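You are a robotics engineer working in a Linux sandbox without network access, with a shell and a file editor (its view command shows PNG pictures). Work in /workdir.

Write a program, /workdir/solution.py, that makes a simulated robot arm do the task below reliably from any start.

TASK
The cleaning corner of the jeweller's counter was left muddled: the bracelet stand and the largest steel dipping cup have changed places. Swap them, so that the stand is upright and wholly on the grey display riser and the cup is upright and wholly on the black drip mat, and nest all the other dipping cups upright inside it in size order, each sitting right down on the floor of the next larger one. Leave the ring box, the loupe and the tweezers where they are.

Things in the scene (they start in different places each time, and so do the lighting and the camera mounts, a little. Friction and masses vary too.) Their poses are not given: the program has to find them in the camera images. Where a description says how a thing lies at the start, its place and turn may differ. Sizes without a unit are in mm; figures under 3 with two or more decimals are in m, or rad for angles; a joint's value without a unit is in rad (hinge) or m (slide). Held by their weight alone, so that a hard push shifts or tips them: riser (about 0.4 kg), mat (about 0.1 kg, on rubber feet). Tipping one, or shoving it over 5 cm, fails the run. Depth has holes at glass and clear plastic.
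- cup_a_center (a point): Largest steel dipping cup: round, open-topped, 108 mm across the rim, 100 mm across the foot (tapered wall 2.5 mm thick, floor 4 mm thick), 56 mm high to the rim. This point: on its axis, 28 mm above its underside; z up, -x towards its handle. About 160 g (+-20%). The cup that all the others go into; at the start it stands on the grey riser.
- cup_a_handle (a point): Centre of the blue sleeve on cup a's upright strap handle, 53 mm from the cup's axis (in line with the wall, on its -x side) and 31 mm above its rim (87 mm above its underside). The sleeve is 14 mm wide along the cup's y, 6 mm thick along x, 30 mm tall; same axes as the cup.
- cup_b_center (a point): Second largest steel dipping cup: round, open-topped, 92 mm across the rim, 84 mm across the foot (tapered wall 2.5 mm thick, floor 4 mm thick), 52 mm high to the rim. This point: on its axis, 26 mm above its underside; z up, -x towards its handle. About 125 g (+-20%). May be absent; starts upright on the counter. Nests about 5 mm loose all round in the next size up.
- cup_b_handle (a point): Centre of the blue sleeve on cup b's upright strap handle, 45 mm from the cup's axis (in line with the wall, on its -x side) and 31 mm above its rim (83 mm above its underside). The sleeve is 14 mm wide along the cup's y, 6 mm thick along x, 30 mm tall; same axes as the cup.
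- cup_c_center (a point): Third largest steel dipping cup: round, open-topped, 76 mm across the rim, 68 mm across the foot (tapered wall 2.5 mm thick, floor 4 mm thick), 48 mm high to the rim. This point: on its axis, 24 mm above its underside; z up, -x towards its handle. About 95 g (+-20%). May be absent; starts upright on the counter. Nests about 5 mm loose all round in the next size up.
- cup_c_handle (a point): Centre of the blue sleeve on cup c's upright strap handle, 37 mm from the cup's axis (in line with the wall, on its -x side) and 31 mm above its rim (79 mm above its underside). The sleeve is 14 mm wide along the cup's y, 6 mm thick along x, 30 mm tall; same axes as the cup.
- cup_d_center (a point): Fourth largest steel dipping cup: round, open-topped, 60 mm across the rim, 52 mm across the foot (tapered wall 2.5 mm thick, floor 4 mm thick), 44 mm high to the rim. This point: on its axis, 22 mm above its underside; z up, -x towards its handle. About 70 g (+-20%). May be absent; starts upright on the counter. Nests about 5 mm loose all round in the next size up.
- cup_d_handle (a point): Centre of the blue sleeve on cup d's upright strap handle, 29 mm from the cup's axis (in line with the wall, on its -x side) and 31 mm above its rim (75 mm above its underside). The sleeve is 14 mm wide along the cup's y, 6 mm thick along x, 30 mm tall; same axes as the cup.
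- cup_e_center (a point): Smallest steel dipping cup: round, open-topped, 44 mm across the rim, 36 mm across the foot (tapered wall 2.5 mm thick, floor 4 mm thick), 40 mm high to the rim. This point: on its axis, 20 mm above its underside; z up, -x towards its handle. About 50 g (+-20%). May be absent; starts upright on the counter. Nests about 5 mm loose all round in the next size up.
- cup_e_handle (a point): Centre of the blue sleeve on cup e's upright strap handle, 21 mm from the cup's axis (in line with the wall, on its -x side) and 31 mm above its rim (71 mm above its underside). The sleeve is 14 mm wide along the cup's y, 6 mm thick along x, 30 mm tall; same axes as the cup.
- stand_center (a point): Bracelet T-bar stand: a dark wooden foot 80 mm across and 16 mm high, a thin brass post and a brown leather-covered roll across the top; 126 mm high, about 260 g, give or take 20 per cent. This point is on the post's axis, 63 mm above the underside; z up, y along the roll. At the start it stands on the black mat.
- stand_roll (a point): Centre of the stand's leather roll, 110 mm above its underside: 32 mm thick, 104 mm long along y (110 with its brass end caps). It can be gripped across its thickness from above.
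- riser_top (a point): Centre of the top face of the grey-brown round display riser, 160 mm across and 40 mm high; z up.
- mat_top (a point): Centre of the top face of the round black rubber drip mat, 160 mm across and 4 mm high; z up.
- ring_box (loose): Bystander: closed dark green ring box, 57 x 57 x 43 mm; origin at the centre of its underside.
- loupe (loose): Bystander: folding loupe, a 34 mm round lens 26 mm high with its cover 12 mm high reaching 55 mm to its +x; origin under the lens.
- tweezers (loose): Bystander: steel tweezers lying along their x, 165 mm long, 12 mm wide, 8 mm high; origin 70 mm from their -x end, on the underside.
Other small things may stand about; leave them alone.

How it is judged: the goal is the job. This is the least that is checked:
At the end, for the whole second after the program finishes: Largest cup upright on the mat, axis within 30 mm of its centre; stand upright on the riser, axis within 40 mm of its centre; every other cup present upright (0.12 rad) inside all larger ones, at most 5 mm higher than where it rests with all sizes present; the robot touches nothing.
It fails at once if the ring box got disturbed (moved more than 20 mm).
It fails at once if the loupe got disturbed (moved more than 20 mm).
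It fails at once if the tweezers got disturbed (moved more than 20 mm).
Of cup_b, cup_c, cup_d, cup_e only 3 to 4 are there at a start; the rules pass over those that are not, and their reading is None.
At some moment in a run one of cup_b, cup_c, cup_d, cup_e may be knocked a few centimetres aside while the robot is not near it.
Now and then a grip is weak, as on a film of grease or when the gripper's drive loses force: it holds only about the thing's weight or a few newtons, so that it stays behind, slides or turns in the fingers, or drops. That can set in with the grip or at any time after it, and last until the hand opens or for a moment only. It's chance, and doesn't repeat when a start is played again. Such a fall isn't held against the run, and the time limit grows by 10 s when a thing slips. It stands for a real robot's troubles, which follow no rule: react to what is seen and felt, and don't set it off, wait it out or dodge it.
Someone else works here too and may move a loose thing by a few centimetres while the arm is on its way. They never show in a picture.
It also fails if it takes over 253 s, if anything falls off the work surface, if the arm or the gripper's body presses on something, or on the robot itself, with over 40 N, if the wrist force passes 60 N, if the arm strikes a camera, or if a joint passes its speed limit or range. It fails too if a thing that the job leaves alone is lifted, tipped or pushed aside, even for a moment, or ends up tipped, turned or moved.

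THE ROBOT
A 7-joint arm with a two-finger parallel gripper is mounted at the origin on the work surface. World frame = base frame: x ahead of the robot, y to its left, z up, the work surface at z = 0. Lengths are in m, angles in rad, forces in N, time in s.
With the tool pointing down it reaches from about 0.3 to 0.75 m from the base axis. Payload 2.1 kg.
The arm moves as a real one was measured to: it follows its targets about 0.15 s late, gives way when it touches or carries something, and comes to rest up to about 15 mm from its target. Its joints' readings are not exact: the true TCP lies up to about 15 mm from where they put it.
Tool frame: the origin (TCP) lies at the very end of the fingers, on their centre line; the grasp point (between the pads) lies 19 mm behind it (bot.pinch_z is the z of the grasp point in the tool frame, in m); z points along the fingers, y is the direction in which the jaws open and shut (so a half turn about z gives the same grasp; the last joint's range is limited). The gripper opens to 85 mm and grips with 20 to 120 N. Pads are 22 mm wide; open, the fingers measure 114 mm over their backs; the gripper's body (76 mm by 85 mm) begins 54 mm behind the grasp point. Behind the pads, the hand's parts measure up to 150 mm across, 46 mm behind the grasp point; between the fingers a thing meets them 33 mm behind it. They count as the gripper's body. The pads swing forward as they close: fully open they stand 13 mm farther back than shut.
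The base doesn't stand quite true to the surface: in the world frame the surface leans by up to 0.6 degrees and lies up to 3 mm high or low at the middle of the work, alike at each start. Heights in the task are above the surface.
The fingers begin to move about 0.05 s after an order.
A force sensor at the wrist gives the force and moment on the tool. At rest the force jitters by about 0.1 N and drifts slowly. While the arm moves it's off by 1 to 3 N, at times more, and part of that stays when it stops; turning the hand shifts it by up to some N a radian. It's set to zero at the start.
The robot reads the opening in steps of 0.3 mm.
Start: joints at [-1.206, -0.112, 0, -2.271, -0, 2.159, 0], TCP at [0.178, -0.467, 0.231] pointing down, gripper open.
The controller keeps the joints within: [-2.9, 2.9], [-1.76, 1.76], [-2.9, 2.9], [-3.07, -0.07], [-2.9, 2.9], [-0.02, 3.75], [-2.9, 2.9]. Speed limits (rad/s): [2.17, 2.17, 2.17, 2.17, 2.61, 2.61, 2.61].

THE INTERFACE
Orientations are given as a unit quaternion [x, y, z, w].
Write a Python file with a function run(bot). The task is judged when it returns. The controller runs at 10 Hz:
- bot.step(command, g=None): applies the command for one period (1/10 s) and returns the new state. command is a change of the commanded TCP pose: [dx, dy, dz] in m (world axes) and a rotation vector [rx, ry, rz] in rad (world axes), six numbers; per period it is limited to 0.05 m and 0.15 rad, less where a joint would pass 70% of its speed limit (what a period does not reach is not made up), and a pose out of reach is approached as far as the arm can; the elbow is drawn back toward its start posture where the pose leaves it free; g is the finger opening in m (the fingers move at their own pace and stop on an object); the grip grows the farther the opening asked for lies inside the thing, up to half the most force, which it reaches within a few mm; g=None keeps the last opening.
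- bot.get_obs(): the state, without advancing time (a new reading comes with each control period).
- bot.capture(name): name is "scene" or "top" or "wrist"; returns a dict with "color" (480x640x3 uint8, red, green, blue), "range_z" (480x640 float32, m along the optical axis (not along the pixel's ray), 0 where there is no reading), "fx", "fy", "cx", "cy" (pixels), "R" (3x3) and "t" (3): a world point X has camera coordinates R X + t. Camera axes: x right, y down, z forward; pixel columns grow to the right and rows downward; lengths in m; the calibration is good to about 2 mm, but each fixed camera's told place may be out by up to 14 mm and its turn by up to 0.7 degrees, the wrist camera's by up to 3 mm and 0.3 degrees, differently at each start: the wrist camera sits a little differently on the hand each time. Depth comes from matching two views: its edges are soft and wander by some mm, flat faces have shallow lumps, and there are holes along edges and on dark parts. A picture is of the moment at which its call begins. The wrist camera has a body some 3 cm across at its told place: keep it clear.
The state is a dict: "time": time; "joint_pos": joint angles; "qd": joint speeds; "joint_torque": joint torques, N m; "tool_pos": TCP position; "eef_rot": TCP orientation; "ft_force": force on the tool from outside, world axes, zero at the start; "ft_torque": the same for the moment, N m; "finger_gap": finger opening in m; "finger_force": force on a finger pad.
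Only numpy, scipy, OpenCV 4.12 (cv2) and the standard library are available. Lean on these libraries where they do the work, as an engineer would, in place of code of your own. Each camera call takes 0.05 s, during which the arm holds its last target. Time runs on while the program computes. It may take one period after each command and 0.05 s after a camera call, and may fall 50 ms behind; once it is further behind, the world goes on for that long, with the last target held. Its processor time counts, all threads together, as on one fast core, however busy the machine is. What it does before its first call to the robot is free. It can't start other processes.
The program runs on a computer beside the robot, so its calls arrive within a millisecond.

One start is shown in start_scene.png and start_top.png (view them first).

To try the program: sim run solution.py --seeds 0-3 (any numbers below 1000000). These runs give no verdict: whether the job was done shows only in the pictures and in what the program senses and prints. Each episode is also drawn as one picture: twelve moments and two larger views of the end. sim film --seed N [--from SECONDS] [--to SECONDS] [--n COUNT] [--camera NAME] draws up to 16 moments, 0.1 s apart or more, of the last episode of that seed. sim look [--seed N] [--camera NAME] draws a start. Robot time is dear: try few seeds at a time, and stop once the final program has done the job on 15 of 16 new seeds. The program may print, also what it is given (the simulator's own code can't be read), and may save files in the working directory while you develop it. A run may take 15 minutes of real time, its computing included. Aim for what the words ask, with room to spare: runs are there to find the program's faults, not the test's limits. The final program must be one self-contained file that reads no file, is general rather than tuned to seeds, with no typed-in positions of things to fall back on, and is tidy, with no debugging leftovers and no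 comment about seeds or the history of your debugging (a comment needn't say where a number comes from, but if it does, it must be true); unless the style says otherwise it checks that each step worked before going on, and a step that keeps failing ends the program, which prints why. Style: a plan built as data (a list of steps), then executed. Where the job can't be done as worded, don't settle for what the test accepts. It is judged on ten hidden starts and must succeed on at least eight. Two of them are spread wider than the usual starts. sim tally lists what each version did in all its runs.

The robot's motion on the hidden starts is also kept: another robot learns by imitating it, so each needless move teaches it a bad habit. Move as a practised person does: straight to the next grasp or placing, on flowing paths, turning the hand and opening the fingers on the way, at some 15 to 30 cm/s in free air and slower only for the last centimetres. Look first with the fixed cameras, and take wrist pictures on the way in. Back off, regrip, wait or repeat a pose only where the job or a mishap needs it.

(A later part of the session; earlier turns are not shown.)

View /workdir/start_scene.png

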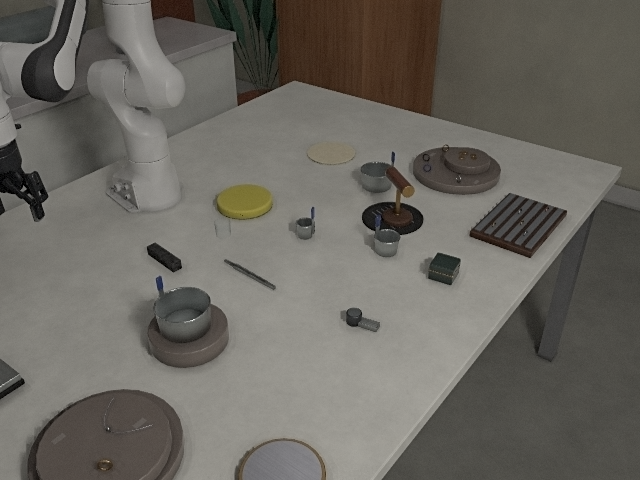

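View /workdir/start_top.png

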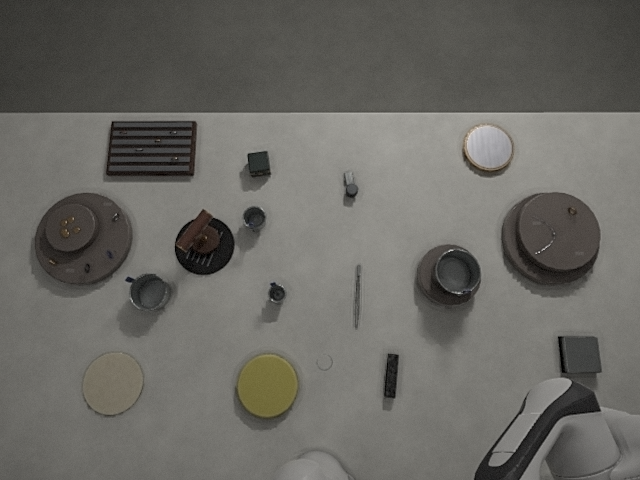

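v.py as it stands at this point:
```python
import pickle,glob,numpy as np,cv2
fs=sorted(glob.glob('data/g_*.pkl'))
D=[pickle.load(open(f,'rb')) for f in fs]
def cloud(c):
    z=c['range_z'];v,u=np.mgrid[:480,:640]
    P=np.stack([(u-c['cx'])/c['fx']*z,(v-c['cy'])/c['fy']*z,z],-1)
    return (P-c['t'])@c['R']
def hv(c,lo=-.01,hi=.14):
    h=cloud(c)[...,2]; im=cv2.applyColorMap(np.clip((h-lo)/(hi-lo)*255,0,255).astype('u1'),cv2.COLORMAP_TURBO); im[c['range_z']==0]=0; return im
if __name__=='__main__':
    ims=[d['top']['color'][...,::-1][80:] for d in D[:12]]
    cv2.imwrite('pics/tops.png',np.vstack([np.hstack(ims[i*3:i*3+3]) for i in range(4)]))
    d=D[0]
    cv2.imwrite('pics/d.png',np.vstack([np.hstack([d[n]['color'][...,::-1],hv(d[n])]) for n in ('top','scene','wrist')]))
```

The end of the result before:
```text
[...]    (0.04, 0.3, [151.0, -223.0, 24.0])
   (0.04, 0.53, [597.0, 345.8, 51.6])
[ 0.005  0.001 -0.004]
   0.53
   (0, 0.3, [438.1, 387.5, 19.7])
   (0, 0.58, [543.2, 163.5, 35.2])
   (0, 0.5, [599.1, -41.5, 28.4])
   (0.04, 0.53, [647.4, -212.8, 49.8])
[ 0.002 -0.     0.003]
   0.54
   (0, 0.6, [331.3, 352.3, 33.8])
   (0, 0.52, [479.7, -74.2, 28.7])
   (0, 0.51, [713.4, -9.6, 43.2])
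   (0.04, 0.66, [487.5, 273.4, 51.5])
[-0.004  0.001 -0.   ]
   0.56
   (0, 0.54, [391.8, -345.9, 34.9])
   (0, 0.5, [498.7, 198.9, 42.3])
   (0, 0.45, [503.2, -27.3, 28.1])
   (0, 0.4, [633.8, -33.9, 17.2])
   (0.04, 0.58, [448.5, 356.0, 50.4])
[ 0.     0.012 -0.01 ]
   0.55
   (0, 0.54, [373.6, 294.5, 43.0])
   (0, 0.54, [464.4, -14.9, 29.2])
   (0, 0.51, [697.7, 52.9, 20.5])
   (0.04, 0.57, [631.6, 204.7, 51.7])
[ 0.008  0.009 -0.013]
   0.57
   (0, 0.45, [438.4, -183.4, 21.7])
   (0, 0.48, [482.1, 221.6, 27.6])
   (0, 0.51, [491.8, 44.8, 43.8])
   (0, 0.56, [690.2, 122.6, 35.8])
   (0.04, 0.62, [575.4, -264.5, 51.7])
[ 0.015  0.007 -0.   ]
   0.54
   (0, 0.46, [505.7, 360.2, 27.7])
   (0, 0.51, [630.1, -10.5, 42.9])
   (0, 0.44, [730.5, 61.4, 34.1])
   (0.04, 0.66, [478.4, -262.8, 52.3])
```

```bash
cd /workdir; cat > exp1.py <<'E'
import numpy as np, pickle
from scipy.spatial.transform import Rotation as Rot
def run(bot):
    o=bot.get_obs(); S=dict(p=o['tool_pos'].copy(),yaw=-1.206); log=[]; pics=[]
    def step(p,yaw,g=None):
        o=bot.step(np.r_[p-S['p'],0,0,yaw-S['yaw']],g); S['p']=p.copy(); S['yaw']=yaw
        log.append((p.copy(),yaw,o)); return o
    def snap():
        o=bot.get_obs(); c=bot.capture('wrist'); pics.append((c,o,bot.get_obs()))
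    def move(p,yaw,T,g=None,wait=10,ev=0):
        p0,y0=S['p'].copy(),S['yaw']; n=int(T*10)
        for i in range(1,n+1):
            s=i/n; s=s**3*(10-15*s+6*s*s); step(p0+(np.array(p)-p0)*s,y0+(yaw-y0)*s,g)
            if ev and i%ev==0: snap()
        for i in range(wait): o=step(S['p'],S['yaw'],g)
        print(np.round(p,3),'err',np.round((o['tool_pos']-p)*1000,1),np.round(o['ft_force'],2),np.round(o['joint_pos'],2),o['finger_gap']); snap()
    move([.55,-.2,.26],0,2.5)
    move([.66,.03,.22],0,2.,ev=5)
    move([.66,.03,.15],0,1.,g=.03)
    move([.66,.03,.15],1.5,2.)
    move([.66,.03,.2],1.5,1.,g=0)
    move([.60,.17,.22],1.5,1.5)
    move([.5,.02,.15],-1,3,g=.085)
    move([.505,.02,.15],-1,.5)
    move([.51,.02,.15],-1,.5)
    move([.505,.02,.15],-1,.5)
    move([.5,.02,.15],-1,.5)
    move([.5,.02,.155],-1,.5)
    move([.5,.02,.15],-1,.5)
    move([.5,.025,.15],-1,.5)
    move([.5,.02,.15],-1,.5)
    move([.5,.42,.18],0,2.5)
    pickle.dump((log,pics),open('data/e1.pkl','wb'))
E
sim run exp1.py --seeds 0; cat > v3.py <<'E'
from v import *
from scipy.spatial.transform import Rotation as Rot
log,pics=pickle.load(open('data/e1.pkl','rb'))
np.set_printoptions(precision=1,suppress=True,linewidth=200)
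for p,y,o in log[:85]+log[205:275]:
    R=Rot.from_quat(o['eef_rot']); Rc=Rot.from_euler('z',y)*Rot.from_euler('x',np.pi)
    print('%.2f'%o['time'],p*1000,(o['tool_pos']-p)*1000,(R*Rc.inv()).as_rotvec()*57.3,o['ft_force'],'%.1f'%(o['finger_gap']*1000))
for c,o,o2 in pics:
    R=Rot.from_quat(o['eef_rot']).as_matrix(); print(o['time'],o2['time'],R.T@(-c['R'].T@c['t']-o['tool_pos'])*1000)
sel=[0,5,6,7,9,10]
ims=[np.hstack([pics[i][0]['color'][...,::-1],hv(pics[i][0],-.02,.13)]) for i in sel]
cv2.imwrite('pics/d.png',np.hstack([np.vstack(ims[:3]),np.vstack(ims[3:])]))
E
python3 v3.py
```

View /workdir/pics/d.png

```text
seed 0: ran (37.8 s)
  peaks (forces smoothed over 0.04 s; joint_speed as a share of its limit): {'wrist_N': 1.68, 'joint_speed': 0.52}
  printed:
    [ 0.55 -0.2   0.26] err [ 1.6  0.7 -1.5] [-0.69  0.06 -0.1 ] [-0.56  0.1   0.22 -1.95 -0.02  2.07 -0.32] 0.085344
    [0.66 0.03 0.22] err [ 0.9 -1.4 -1.4] [-0.67  0.14  0.22] [-0.08  0.37  0.14 -1.68 -0.06  2.06  0.08] 0.085344
    [0.66 0.03 0.15] err [-2.9 -2.8 -0.9] [-0.65 -0.22  0.19] [-0.02  0.45  0.07 -1.72 -0.05  2.16  0.08] 0.029972
    [0.66 0.03 0.15] err [-2.9 -1.3  0. ] [-0.69 -1.22  0.13] [-0.08  0.45  0.14 -1.73 -0.08  2.16 -1.39] 0.029972
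    [0.66 0.03 0.2 ] err [ 5.  -1.9 -4.4] [-0.69 -1.18  0.13] [-0.02  0.4   0.07 -1.69 -0.04  2.1  -1.42] 0.0
    [0.6  0.17 0.22] err [ 7.7 -0.4 -4.2] [-0.71 -1.04 -0.08] [ 0.2   0.28  0.08 -1.81 -0.03  2.09 -1.22] 0.0
    [0.5  0.02 0.15] err [ 0.4 -2.1 -4.2] [0.17 0.37 0.15] [ 0.15  0.04 -0.11 -2.33 -0.01  2.34  1.01] 0.08509
    [0.505 0.02  0.15 ] err [-2.9 -1.9 -3.7] [-0.31  0.41  0.29] [ 0.11  0.04 -0.07 -2.33 -0.01  2.35  1.01] 0.08509
    [0.51 0.02 0.15] err [-4.6 -1.9 -1.1] [-0.16  0.37 -0.09] [ 0.09  0.04 -0.05 -2.33 -0.01  2.35  1.01] 0.08509
    [0.505 0.02  0.15 ] err [-0.4 -1.7 -1.8] [-0.08  0.02 -0.1 ] [ 0.08  0.04 -0.04 -2.33 -0.01  2.35  1.01] 0.08509
    [0.5  0.02 0.15] err [ 1.3 -1.6 -4.4] [-0.13  0.3   0.3 ] [ 0.07  0.04 -0.03 -2.34 -0.01  2.35  1.01] 0.08509
    [0.5   0.02  0.155] err [ 2.9 -1.4 -4.4] [-0.11  0.24 -0.18] [ 0.07  0.02 -0.03 -2.34 -0.01  2.35  1.01] 0.08509
    [0.5  0.02 0.15] err [-0.6 -1.6 -2.3] [-0.37  0.19  0.22] [ 0.06  0.02 -0.03 -2.34 -0.01  2.35  1.01] 0.08509
    [0.5   0.025 0.15 ] err [-0.8 -1.6 -2.2] [0.   0.23 0.07] [ 0.06  0.02 -0.02 -2.34 -0.01  2.35  1.02] 0.08509
    [0.5  0.02 0.15] err [-0.6 -0.8 -2.2] [-0.17  0.49  0.24] [ 0.06  0.02 -0.02 -2.34 -0.01  2.35  1.02] 0.08509
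    [0.5  0.42 0.18] err [ 2.  -2.1 -1.3] [-0.94 -0.22  0.02] [ 0.56  0.38  0.16 -1.77 -0.08  2.16  0.75] 0.08509
seed 0 drawn, picture: /workdir/pics/film_15_0.png
1 run
0.10 [ 178.6 -466.8  231.2] [-0.2 -0.2 -0. ] [ 0.  0. -0.] [-0.  -0.   0.1] 85.3
0.20 [ 180.  -465.7  231.3] [-1.7 -1.2 -0.1] [ 0.   0.  -0.3] [-0.3 -0.  -0.3] 85.3
0.30 [ 183.6 -463.1  231.6] [-5.1 -3.7 -0.4] [ 0.  0. -1.] [-0.6 -0.1  0.1] 85.3
0.40 [ 190.1 -458.5  232.1] [-9.3 -7.5 -0.9] [ 0.   0.  -1.9] [-1.2 -0.2  0.5] 85.3
0.50 [ 199.9 -451.5  232.8] [-13.2 -11.9  -2. ] [ 0.   0.1 -3. ] [-0.9 -0.2  0.4] 85.3
0.60 [ 213.  -442.   233.9] [-16.7 -16.6  -3.7] [ 0.1  0.2 -4.2] [-1.6 -0.5 -0.1] 85.3
0.70 [ 229.5 -430.2  235.1] [-20.  -21.6  -5.6] [ 0.1  0.3 -5.4] [-1.8 -0.6 -0.1] 85.3
0.80 [ 249.1 -416.1  236.7] [-23.3 -26.1  -6.9] [ 0.   0.4 -6.6] [-1.5 -0.1 -0.9] 85.3
0.90 [ 271.6 -400.   238.4] [-26.5 -29.7  -7.2] [-0.2  0.5 -7.5] [-1.6 -1.3 -0.5] 85.3
1.00 [ 296.3 -382.2  240.3] [-29.2 -32.2  -6.9] [-0.5  0.5 -8.3] [-0.4 -0.  -1.1] 85.3
1.10 [ 322.7 -363.2  242.4] [-31.1 -33.2  -6.6] [-0.7  0.4 -9. ] [-0.5 -0.2 -0.5] 85.3
1.20 [ 350.2 -343.5  244.5] [-32.8 -32.9  -6.9] [-0.9  0.2 -9.4] [ 1.   1.3 -0.5] 85.3
1.30 [ 378.1 -323.5  246.7] [-34.7 -31.3  -7.5] [-1.1  0.  -9.7] [-2.4 -0.2 -0.9] 85.3
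1.40 [ 405.6 -303.7  248.8] [-36.1 -29.1  -5.8] [-1.4 -0.3 -9.8] [-0.4  2.3 -1.1] 85.3
1.50 [ 432.  -284.7  250.8] [-36.9 -26.5  -2.9] [-1.8 -0.7 -9.6] [0.  1.8 0.1] 85.3
1.60 [ 456.7 -267.   252.8] [-35.8 -23.5  -0.9] [-1.8 -1.1 -9.3] [-0.4  1.9  0.8] 85.3
1.70 [ 479.2 -250.9  254.5] [-33.1 -20.2  -0.6] [-1.6 -1.5 -8.8] [-0.4  0.5 -0.1] 85.3
1.80 [ 498.8 -236.7  256. ] [-29.  -16.5  -1.2] [-1.1 -1.8 -8.1] [-1.4  1.2 -0.5] 85.3
1.90 [ 515.3 -224.9  257.3] [-24.1 -12.5  -1.6] [-0.5 -2.  -7.3] [0.4 0.1 0. ] 85.3
2.00 [ 528.5 -215.5  258.3] [-19.2  -9.   -1.7] [-0.2 -2.  -6.3] [-0.1  0.   0.3] 85.3
2.10 [ 538.2 -208.5  259.1] [-14.3  -6.   -1.6] [-0.1 -2.  -5.2] [-0.5  0.3  0.9] 85.3
2.20 [ 544.7 -203.8  259.6] [-9.5 -3.2 -1.5] [ 0.  -1.9 -4.2] [-1.5 -0.2  0.1] 85.3
2.30 [ 548.3 -201.2  259.9] [-5.  -0.4 -1.5] [ 0.1 -1.7 -3.1] [-0.5  1.1  0.6] 85.3
2.40 [ 549.8 -200.2  260. ] [-1.2  1.9 -1.5] [ 0.2 -1.6 -2.3] [-0.4  0.2 -0.6] 85.3
2.50 [ 550. -200.  260.] [ 1.2  3.  -1.4] [ 0.2 -1.5 -1.7] [-0.7 -0.  -0.2] 85.3
2.60 [ 550. -200.  260.] [ 1.9  2.6 -1.3] [ 0.3 -1.4 -1.4] [-0.7 -0.3 -0. ] 85.3
2.70 [ 550. -200.  260.] [ 1.7  1.9 -1.2] [ 0.2 -1.4 -1.3] [-0.8  0.1 -0.4] 85.3
2.80 [ 550. -200.  260.] [ 1.6  1.6 -1.2] [ 0.2 -1.3 -1.2] [-0.6 -0.2 -0.3] 85.3
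2.90 [ 550. -200.  260.] [ 1.6  1.6 -1.2] [ 0.1 -1.3 -1.2] [-0.6 -0.3 -0.1] 85.3
3.00 [ 550. -200.  260.] [ 1.6  1.6 -1.3] [ 0.1 -1.3 -1.1] [-0.8 -0.5 -0.1] 85.3
3.10 [ 550. -200.  260.] [ 1.6  1.4 -1.3] [ 0.1 -1.2 -1.1] [-0.5  0.2 -0.1] 85.3
3.20 [ 550. -200.  260.] [ 1.6  1.1 -1.4] [ 0.  -1.2 -1.1] [-0.7 -0.4 -0.2] 85.3
3.30 [ 550. -200.  260.] [ 1.6  0.9 -1.4] [-0.  -1.2 -1.1] [-0.6 -0.2 -0.2] 85.3
3.40 [ 550. -200.  260.] [ 1.6  0.8 -1.4] [-0.1 -1.2 -1.1] [-0.8 -0.2 -0. ] 85.3
3.50 [ 550. -200.  260.] [ 1.6  0.7 -1.5] [-0.1 -1.2 -1.1] [-0.7  0.1 -0.1] 85.3
3.65 [ 550.1 -199.7  260. ] [ 1.4  0.2 -1.4] [-0.2 -1.1 -1. ] [-1.  -0.  -0.1] 85.3
3.75 [ 550.9 -198.   259.7] [ 0.7 -1.4 -1.2] [-0.2 -1.1 -1. ] [-0.8 -0.2 -0.4] 85.3
3.85 [ 552.9 -193.9  258.9] [-1.  -4.8 -0.5] [-0.2 -1.1 -0.9] [-0.8 -0.6  0. ] 85.3
3.95 [ 556.4 -186.7  257.7] [-3.5 -9.1  0.6] [-0.2 -1.1 -0.6] [-1.1 -0.4 -0.3] 85.3
4.05 [ 561.4 -176.2  255.9] [ -6.4 -13.6   1.7] [-0.2 -1.  -0. ] [-0.9 -0.9  0.2] 85.3
4.20 [ 567.9 -162.5  253.5] [ -7.8 -13.2   1.9] [-0.1 -0.9  0.6] [-0.1 -0.6  0.7] 85.3
4.30 [ 575.9 -145.9  250.6] [-12.  -20.3   3.2] [ 0.  -0.8  0.7] [-0.9 -1.4  0.4] 85.3
4.40 [ 584.9 -127.   247.3] [-15.4 -25.4   4.3] [ 0.2 -0.7  0.8] [-2.2 -0.7  0.3] 85.3
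4.50 [ 594.8 -106.4  243.7] [-17.5 -26.5   5. ] [ 0.4 -0.6  0.8] [-0.8 -0.6 -0.7] 85.3
4.60 [605. -85. 240.] [-19.  -25.4   5.4] [ 0.7 -0.4  0.9] [-0.   0.4 -0. ] 85.3
4.75 [615.2 -63.6 236.3] [-16.5 -15.9   3.8] [ 1.  -0.3  0.9] [-1.  -0.   0.6] 85.3
4.85 [625.1 -43.  232.7] [-19.4 -23.1   4.7] [ 1.  -0.2  0.8] [-0.8 -2.  -0.6] 85.3
4.95 [634.1 -24.1 229.4] [-20.1 -24.8   5.3] [ 1.1 -0.3  0.7] [-0.3 -0.8  0.1] 85.3
5.05 [642.1  -7.5 226.5] [-18.8 -20.3   4.9] [ 1.1 -0.3  0.8] [-0.8 -0.5 -0.4] 85.3
5.15 [648.6   6.2 224.1] [-16.5 -14.7   3.7] [ 1.1 -0.4  0.8] [-2.8 -0.3 -1.6] 85.3
5.30 [653.6  16.7 222.3] [-10.5  -5.2   1. ] [ 1.  -0.5  0.8] [ 0.2  0.6 -0.8] 85.3
5.40 [657.1  23.9 221.1] [-8.8 -6.2  0.6] [ 1.1 -0.7  0.7] [-1.3  0.3 -1.2] 85.3
5.50 [659.1  28.  220.3] [-6.2 -4.   0.4] [ 1.2 -0.9  0.6] [-1.4 -0.8 -0.1] 85.3
5.60 [659.9  29.7 220. ] [-3.5  0.4 -0.2] [ 1.3 -1.   0.6] [-1.   0.2  0.3] 85.3
5.70 [660.  30. 220.] [-1.4  3.3 -0.9] [ 1.2 -1.   0.6] [-0.8  0.1  0.1] 85.3
5.85 [660.  30. 220.] [-0.1  2.6 -1.2] [ 1.  -1.   0.5] [-0.6 -0.2 -0.2] 85.3
5.95 [660.  30. 220.] [ 0.1  1.4 -1. ] [ 0.9 -1.   0.4] [-0.3 -0.4  0.1] 85.3
6.05 [660.  30. 220.] [ 0.3  0.8 -0.9] [ 0.8 -1.   0.4] [-0.8 -0.2  0.1] 85.3
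6.15 [660.  30. 220.] [ 0.3  0.7 -1. ] [ 0.6 -1.   0.4] [-0.7 -0.  -0.1] 85.3
6.25 [660.  30. 220.] [ 0.4  0.4 -1.1] [ 0.5 -1.   0.4] [-0.9 -0.1 -0.1] 85.3
6.35 [660.  30. 220.] [ 0.5  0.1 -1.2] [ 0.4 -1.   0.4] [-0.8  0.1  0.2] 85.3
6.45 [660.  30. 220.] [ 0.6 -0.4 -1.3] [ 0.2 -1.   0.4] [-0.8  0.1 -0.1] 85.3
6.55 [660.  30. 220.] [ 0.7 -0.8 -1.3] [ 0.1 -1.   0.4] [-1.  -0.3 -0.1] 85.3
6.65 [660.  30. 220.] [ 0.8 -1.1 -1.4] [-0.  -1.   0.4] [-0.7 -0.1 -0.1] 85.3
6.75 [660.  30. 220.] [ 0.9 -1.4 -1.4] [-0.1 -1.   0.4] [-0.7  0.1  0.2] 85.3
6.90 [660.   30.  219.4] [ 1.  -1.8 -0.8] [-0.3 -1.1  0.3] [-1.1 -0.1  0.4] 79.8
7.00 [660.   30.  215.9] [ 1.  -2.1  2.5] [-0.3 -1.   0.3] [-1.   0.4  0.1] 66.3
7.10 [660.   30.  208.6] [ 0.9 -2.4  8.9] [-0.4 -1.   0.3] [-0.8  0.3  0.9] 51.6
7.20 [660.   30.  197.8] [ 0.1 -2.6 15.6] [-0.5 -0.6  0.3] [-0.9  0.1  0.9] 36.1
7.30 [660.  30. 185.] [-2.4 -2.8 19.5] [-0.6  0.2  0.3] [-0.9 -0.3  0.3] 30.0
7.40 [660.   30.  172.2] [-4.6 -2.9 19.6] [-0.6  0.9  0.3] [-1.1  0.3  1.4] 30.0
7.50 [660.   30.  161.4] [-4.9 -2.8 16.3] [-0.6  1.2  0.4] [-1.   0.1  0.2] 30.0
7.60 [660.   30.  154.1] [-4.7 -2.7 10.6] [-0.6  1.3  0.4] [-0.8  0.1 -1.1] 30.0
7.70 [660.   30.  150.6] [-4.3 -2.8  4.6] [-0.6  1.3  0.4] [-0.9  0.2 -1.2] 30.0
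7.80 [660.  30. 150.] [-3.9 -2.8  0.3] [-0.6  1.2  0.4] [-0.4  0.4 -0.5] 30.0
7.90 [660.  30. 150.] [-3.5 -2.9 -0.7] [-0.6  1.1  0.4] [-0.6  0.2  0.4] 30.0
8.00 [660.  30. 150.] [-3.  -2.8 -0.6] [-0.6  1.   0.3] [-0.8 -0.1  0.3] 30.0
8.10 [660.  30. 150.] [-3.  -2.8 -0.7] [-0.6  1.   0.3] [-0.5  0.2  0.3] 30.0
8.20 [660.  30. 150.] [-2.9 -2.8 -0.7] [-0.7  1.   0.2] [-0.7 -0.2  0.1] 30.0
8.30 [660.  30. 150.] [-2.9 -2.8 -0.7] [-0.7  1.   0.2] [-0.5 -0.2  0.1] 30.0
8.40 [660.  30. 150.] [-2.9 -2.8 -0.8] [-0.7  1.   0.1] [-0.8 -0.4  0.2] 30.0
8.50 [660.  30. 150.] [-2.9 -2.8 -0.8] [-0.7  1.   0.1] [-0.6 -0.   0.2] 30.0
8.60 [660.  30. 150.] [-2.9 -2.8 -0.9] [-0.7  1.   0.1] [-0.7 -0.2  0.2] 30.0
8.70 [660.  30. 150.] [-2.9 -2.8 -0.9] [-0.7  1.   0. ] [-0.7 -0.2  0.2] 30.0
8.80 [660.  30. 150.] [-2.9 -2.8 -0.9] [-0.7  1.  -0. ] [-0.7 -0.2  0.2] 30.0
21.15 [505.  20. 150.] [-3.  -2.1 -3.8] [-0.6  1.3  1.8] [-0.   0.5  0. ] 85.1
21.25 [505.  20. 150.] [-3.  -2.1 -3.8] [-0.5  1.3  1.8] [-0.1  0.3  0. ] 85.1
21.35 [505.  20. 150.] [-2.9 -2.1 -3.8] [-0.5  1.3  1.8] [-0.3  0.2  0.1] 85.1
21.45 [505.  20. 150.] [-2.9 -2.1 -3.8] [-0.5  1.3  1.8] [-0.   0.3  0.2] 85.1
21.55 [505.  20. 150.] [-2.9 -2.  -3.8] [-0.5  1.3  1.8] [-0.5  0.6  0.1] 85.1
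21.65 [505.  20. 150.] [-2.9 -2.  -3.8] [-0.5  1.3  1.8] [-0.1  0.6  0.2] 85.1
21.75 [505.  20. 150.] [-2.9 -2.  -3.8] [-0.5  1.3  1.8] [-0.3  0.8 -0. ] 85.1
21.85 [505.  20. 150.] [-2.9 -2.  -3.8] [-0.5  1.3  1.8] [-0.1  0.4  0.2] 85.1
21.95 [505.  20. 150.] [-2.9 -2.  -3.8] [-0.5  1.3  1.8] [-0.4  0.3  0.1] 85.1
22.05 [505.  20. 150.] [-2.9 -1.9 -3.7] [-0.5  1.3  1.8] [-0.3  0.4  0.3] 85.1
22.20 [505.3  20.  150. ] [-3.2 -1.9 -3.8] [-0.5  1.3  1.8] [-0.2  0.4  0.2] 85.1
22.30 [506.6  20.  150. ] [-4.4 -2.  -3.8] [-0.5  1.3  1.8] [-0.3  0.6  0.1] 85.1
22.40 [508.4  20.  150. ] [-5.9 -2.  -3.5] [-0.5  1.2  1.8] [-0.5  0.6  0.1] 85.1
22.50 [509.7  20.  150. ] [-6.2 -1.9 -2.7] [-0.5  1.1  1.8] [-0.4  0.3  0.1] 85.1
22.60 [510.  20. 150.] [-5.3 -1.9 -1.7] [-0.5  1.   1.8] [-0.7  0.4  0.3] 85.1
22.70 [510.  20. 150.] [-4.7 -2.  -1.2] [-0.5  0.9  1.8] [-0.3  0.3 -0. ] 85.1
22.80 [510.  20. 150.] [-4.6 -1.9 -1.1] [-0.5  0.9  1.8] [-0.2  0.3 -0.3] 85.1
22.90 [510.  20. 150.] [-4.6 -1.9 -1.1] [-0.5  0.9  1.8] [-0.2  0.2 -0.1] 85.1
23.00 [510.  20. 150.] [-4.6 -1.9 -1.1] [-0.5  0.9  1.8] [-0.2  0.2 -0.1] 85.1
23.10 [510.  20. 150.] [-4.6 -1.9 -1.1] [-0.5  0.9  1.8] [-0.3  0.4 -0.2] 85.1
23.20 [510.  20. 150.] [-4.6 -1.9 -1.1] [-0.5  0.9  1.8] [-0.3  0.2 -0.1] 85.1
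23.30 [510.  20. 150.] [-4.6 -1.9 -1.1] [-0.5  0.9  1.8] [-0.2  0.3 -0.1] 85.1
23.40 [510.  20. 150.] [-4.6 -1.9 -1.1] [-0.5  0.9  1.8] [-0.1  0.2 -0.1] 85.1
23.50 [510.  20. 150.] [-4.6 -1.9 -1.1] [-0.5  0.9  1.8] [-0.   0.2 -0.2] 85.1
23.60 [510.  20. 150.] [-4.6 -1.9 -1.1] [-0.5  0.9  1.8] [-0.2  0.4 -0.1] 85.1
23.75 [509.7  20.  150. ] [-4.3 -1.9 -1.1] [-0.5  0.9  1.8] [-0.5  0.3 -0.2] 85.1
23.85 [508.4  20.  150. ] [-3.  -1.8 -1.1] [-0.5  0.9  1.8] [-0.2  0.2 -0.2] 85.1
23.95 [506.6  20.  150. ] [-1.2 -1.8 -1.1] [-0.5  0.9  1.8] [-0.   0.2 -0.2] 85.1
24.05 [505.3  20.  150. ] [ 0.1 -1.8 -1.1] [-0.5  0.9  1.8] [-0.2  0.3 -0.4] 85.1
24.15 [505.  20. 150.] [ 0.3 -1.7 -1.2] [-0.4  0.9  1.8] [-0.1  0.2  0.2] 85.1
24.25 [505.  20. 150.] [-0.2 -1.6 -1.6] [-0.4  1.   1.8] [0.1 0.3 0.1] 85.1
24.35 [505.  20. 150.] [-0.4 -1.7 -1.8] [-0.4  1.   1.8] [-0.   0.1 -0.1] 85.1
24.45 [505.  20. 150.] [-0.3 -1.7 -1.7] [-0.4  1.   1.8] [ 0.  -0.  -0.2] 85.1
24.55 [505.  20. 150.] [-0.4 -1.7 -1.8] [-0.4  1.   1.8] [ 0.2 -0.1 -0.2] 85.1
24.65 [505.  20. 150.] [-0.4 -1.7 -1.8] [-0.4  1.   1.8] [-0.2  0.1  0.2] 85.1
24.75 [505.  20. 150.] [-0.3 -1.7 -1.7] [-0.4  1.   1.8] [-0.2  0.   0. ] 85.1
24.85 [505.  20. 150.] [-0.3 -1.7 -1.7] [-0.4  1.   1.8] [-0.2  0.  -0. ] 85.1
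24.95 [505.  20. 150.] [-0.4 -1.7 -1.8] [-0.4  1.   1.8] [ 0.1 -0.1 -0.1] 85.1
25.05 [505.  20. 150.] [-0.3 -1.7 -1.8] [-0.4  1.   1.8] [0.1 0.  0. ] 85.1
25.15 [505.  20. 150.] [-0.4 -1.7 -1.8] [-0.4  1.   1.8] [-0.1  0.  -0.1] 85.1
25.30 [504.7  20.  150. ] [-0.1 -1.7 -1.7] [-0.4  1.   1.8] [-0.  0.  0.] 85.1
25.40 [503.4  20.  150. ] [ 1.2 -1.7 -1.8] [-0.4  1.   1.8] [-0.1 -0.1  0.1] 85.1
25.50 [501.6  20.  150. ] [ 2.6 -1.7 -2.2] [-0.4  1.1  1.8] [0.1 0.2 0.1] 85.1
25.60 [500.3  20.  150. ] [ 2.8 -1.6 -3. ] [-0.4  1.2  1.8] [ 0.1 -0.4 -0.1] 85.1
25.70 [500.  20. 150.] [ 2.  -1.6 -3.9] [-0.4  1.3  1.8] [-0.6 -0.   0.4] 85.1
25.80 [500.  20. 150.] [ 1.3 -1.6 -4.5] [-0.4  1.4  1.8] [-0.6  0.1  0.1] 85.1
25.90 [500.  20. 150.] [ 1.3 -1.6 -4.5] [-0.4  1.4  1.8] [-0.3  0.4  0.3] 85.1
26.00 [500.  20. 150.] [ 1.3 -1.6 -4.4] [-0.4  1.4  1.8] [-0.2  0.3  0.3] 85.1
26.10 [500.  20. 150.] [ 1.3 -1.6 -4.3] [-0.4  1.4  1.8] [-0.2  0.1  0.6] 85.1
26.20 [500.  20. 150.] [ 1.3 -1.6 -4.3] [-0.4  1.4  1.8] [-0.4  0.1  0.3] 85.1
26.30 [500.  20. 150.] [ 1.3 -1.6 -4.3] [-0.4  1.4  1.8] [-0.1  0.3  0.2] 85.1
26.40 [500.  20. 150.] [ 1.3 -1.6 -4.3] [-0.4  1.4  1.8] [-0.2  0.3  0.4] 85.1
26.50 [500.  20. 150.] [ 1.3 -1.5 -4.3] [-0.4  1.4  1.8] [-0.3  0.2  0.5] 85.1
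26.60 [500.  20. 150.] [ 1.3 -1.5 -4.3] [-0.4  1.4  1.8] [-0.3  0.1  0.3] 85.1
26.70 [500.  20. 150.] [ 1.3 -1.6 -4.4] [-0.4  1.4  1.8] [-0.1  0.3  0.3] 85.1
26.85 [500.   20.  150.3] [ 1.3 -1.6 -4.6] [-0.4  1.4  1.8] [-0.4  0.3  0.4] 85.1
26.95 [500.   20.  151.6] [ 1.4 -1.6 -5.9] [-0.4  1.4  1.8] [-0.3  0.   0.2] 85.1
27.05 [500.   20.  153.4] [ 1.5 -1.5 -7.2] [-0.4  1.3  1.8] [-0.4  0.   0.1] 85.1
27.15 [500.   20.  154.7] [ 2.1 -1.5 -7.1] [-0.4  1.1  1.8] [-0.  -0.1  0. ] 85.1
27.25 [500.  20. 155.] [ 2.7 -1.4 -5.7] [-0.4  0.9  1.8] [-0.  -0.1 -0.4] 85.1
27.35 [500.  20. 155.] [ 3.1 -1.4 -4.5] [-0.4  0.8  1.8] [-0.1  0.3 -0.3] 85.1
27.45 [500.  20. 155.] [ 3.2 -1.4 -4.1] [-0.4  0.8  1.8] [-0.1  0.2  0. ] 85.1
27.55 [500.  20. 155.] [ 3.1 -1.4 -4.3] [-0.4  0.8  1.8] [-0.2  0.3 -0.1] 85.1
27.65 [500.  20. 155.] [ 2.9 -1.4 -4.4] [-0.4  0.8  1.8] [-0.1  0.2 -0.1] 85.1
27.75 [500.  20. 155.] [ 2.9 -1.4 -4.4] [-0.4  0.8  1.8] [-0.2  0.2 -0.1] 85.1
27.85 [500.  20. 155.] [ 2.9 -1.4 -4.4] [-0.4  0.8  1.8] [-0.4  0.4 -0. ] 85.1
27.95 [500.  20. 155.] [ 2.9 -1.4 -4.4] [-0.4  0.8  1.8] [-0.1  0.1  0.2] 85.1
28.05 [500.  20. 155.] [ 3.  -1.4 -4.3] [-0.4  0.8  1.8] [-0.3  0.3  0.1] 85.1
28.15 [500.  20. 155.] [ 3.  -1.4 -4.3] [-0.4  0.8  1.8] [-0.1  0.2 -0.3] 85.1
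28.25 [500.  20. 155.] [ 2.9 -1.4 -4.4] [-0.4  0.8  1.8] [-0.1  0.2 -0.2] 85.1
3.5 3.55 [ -69.6  -18.1 -143.8]
4.05 4.1 [ -69.6  -18.1 -143.7]
4.6 4.65 [ -69.6  -18.1 -143.8]
5.15 5.2 [ -69.6  -18.1 -143.8]
5.7 5.75 [ -69.6  -18.1 -143.8]
6.75 6.8 [ -69.6  -18.1 -143.8]
8.8 8.85 [ -69.6  -18.1 -143.8]
11.85 11.9 [ -69.6  -18.1 -143.8]
13.9 13.95 [ -69.6  -18.1 -143.8]
16.45 16.5 [ -69.5  -18.2 -143.8]
20.5 20.55 [ -69.6  -18.1 -143.8]
22.05 22.1 [ -69.6  -18.1 -143.7]
23.6 23.65 [ -69.6  -18.1 -143.8]
25.15 25.2 [ -69.6  -18.1 -143.8]
26.7 26.75 [ -69.6  -18.2 -143.8]
28.25 28.3 [ -69.6  -18.1 -143.8]
29.8 29.85 [ -69.6  -18.1 -143.8]
31.35 31.4 [ -69.6  -18.1 -143.8]
32.9 32.95 [ -69.6  -18.1 -143.8]
36.45 36.5 [ -69.6  -18.1 -143.7]
```

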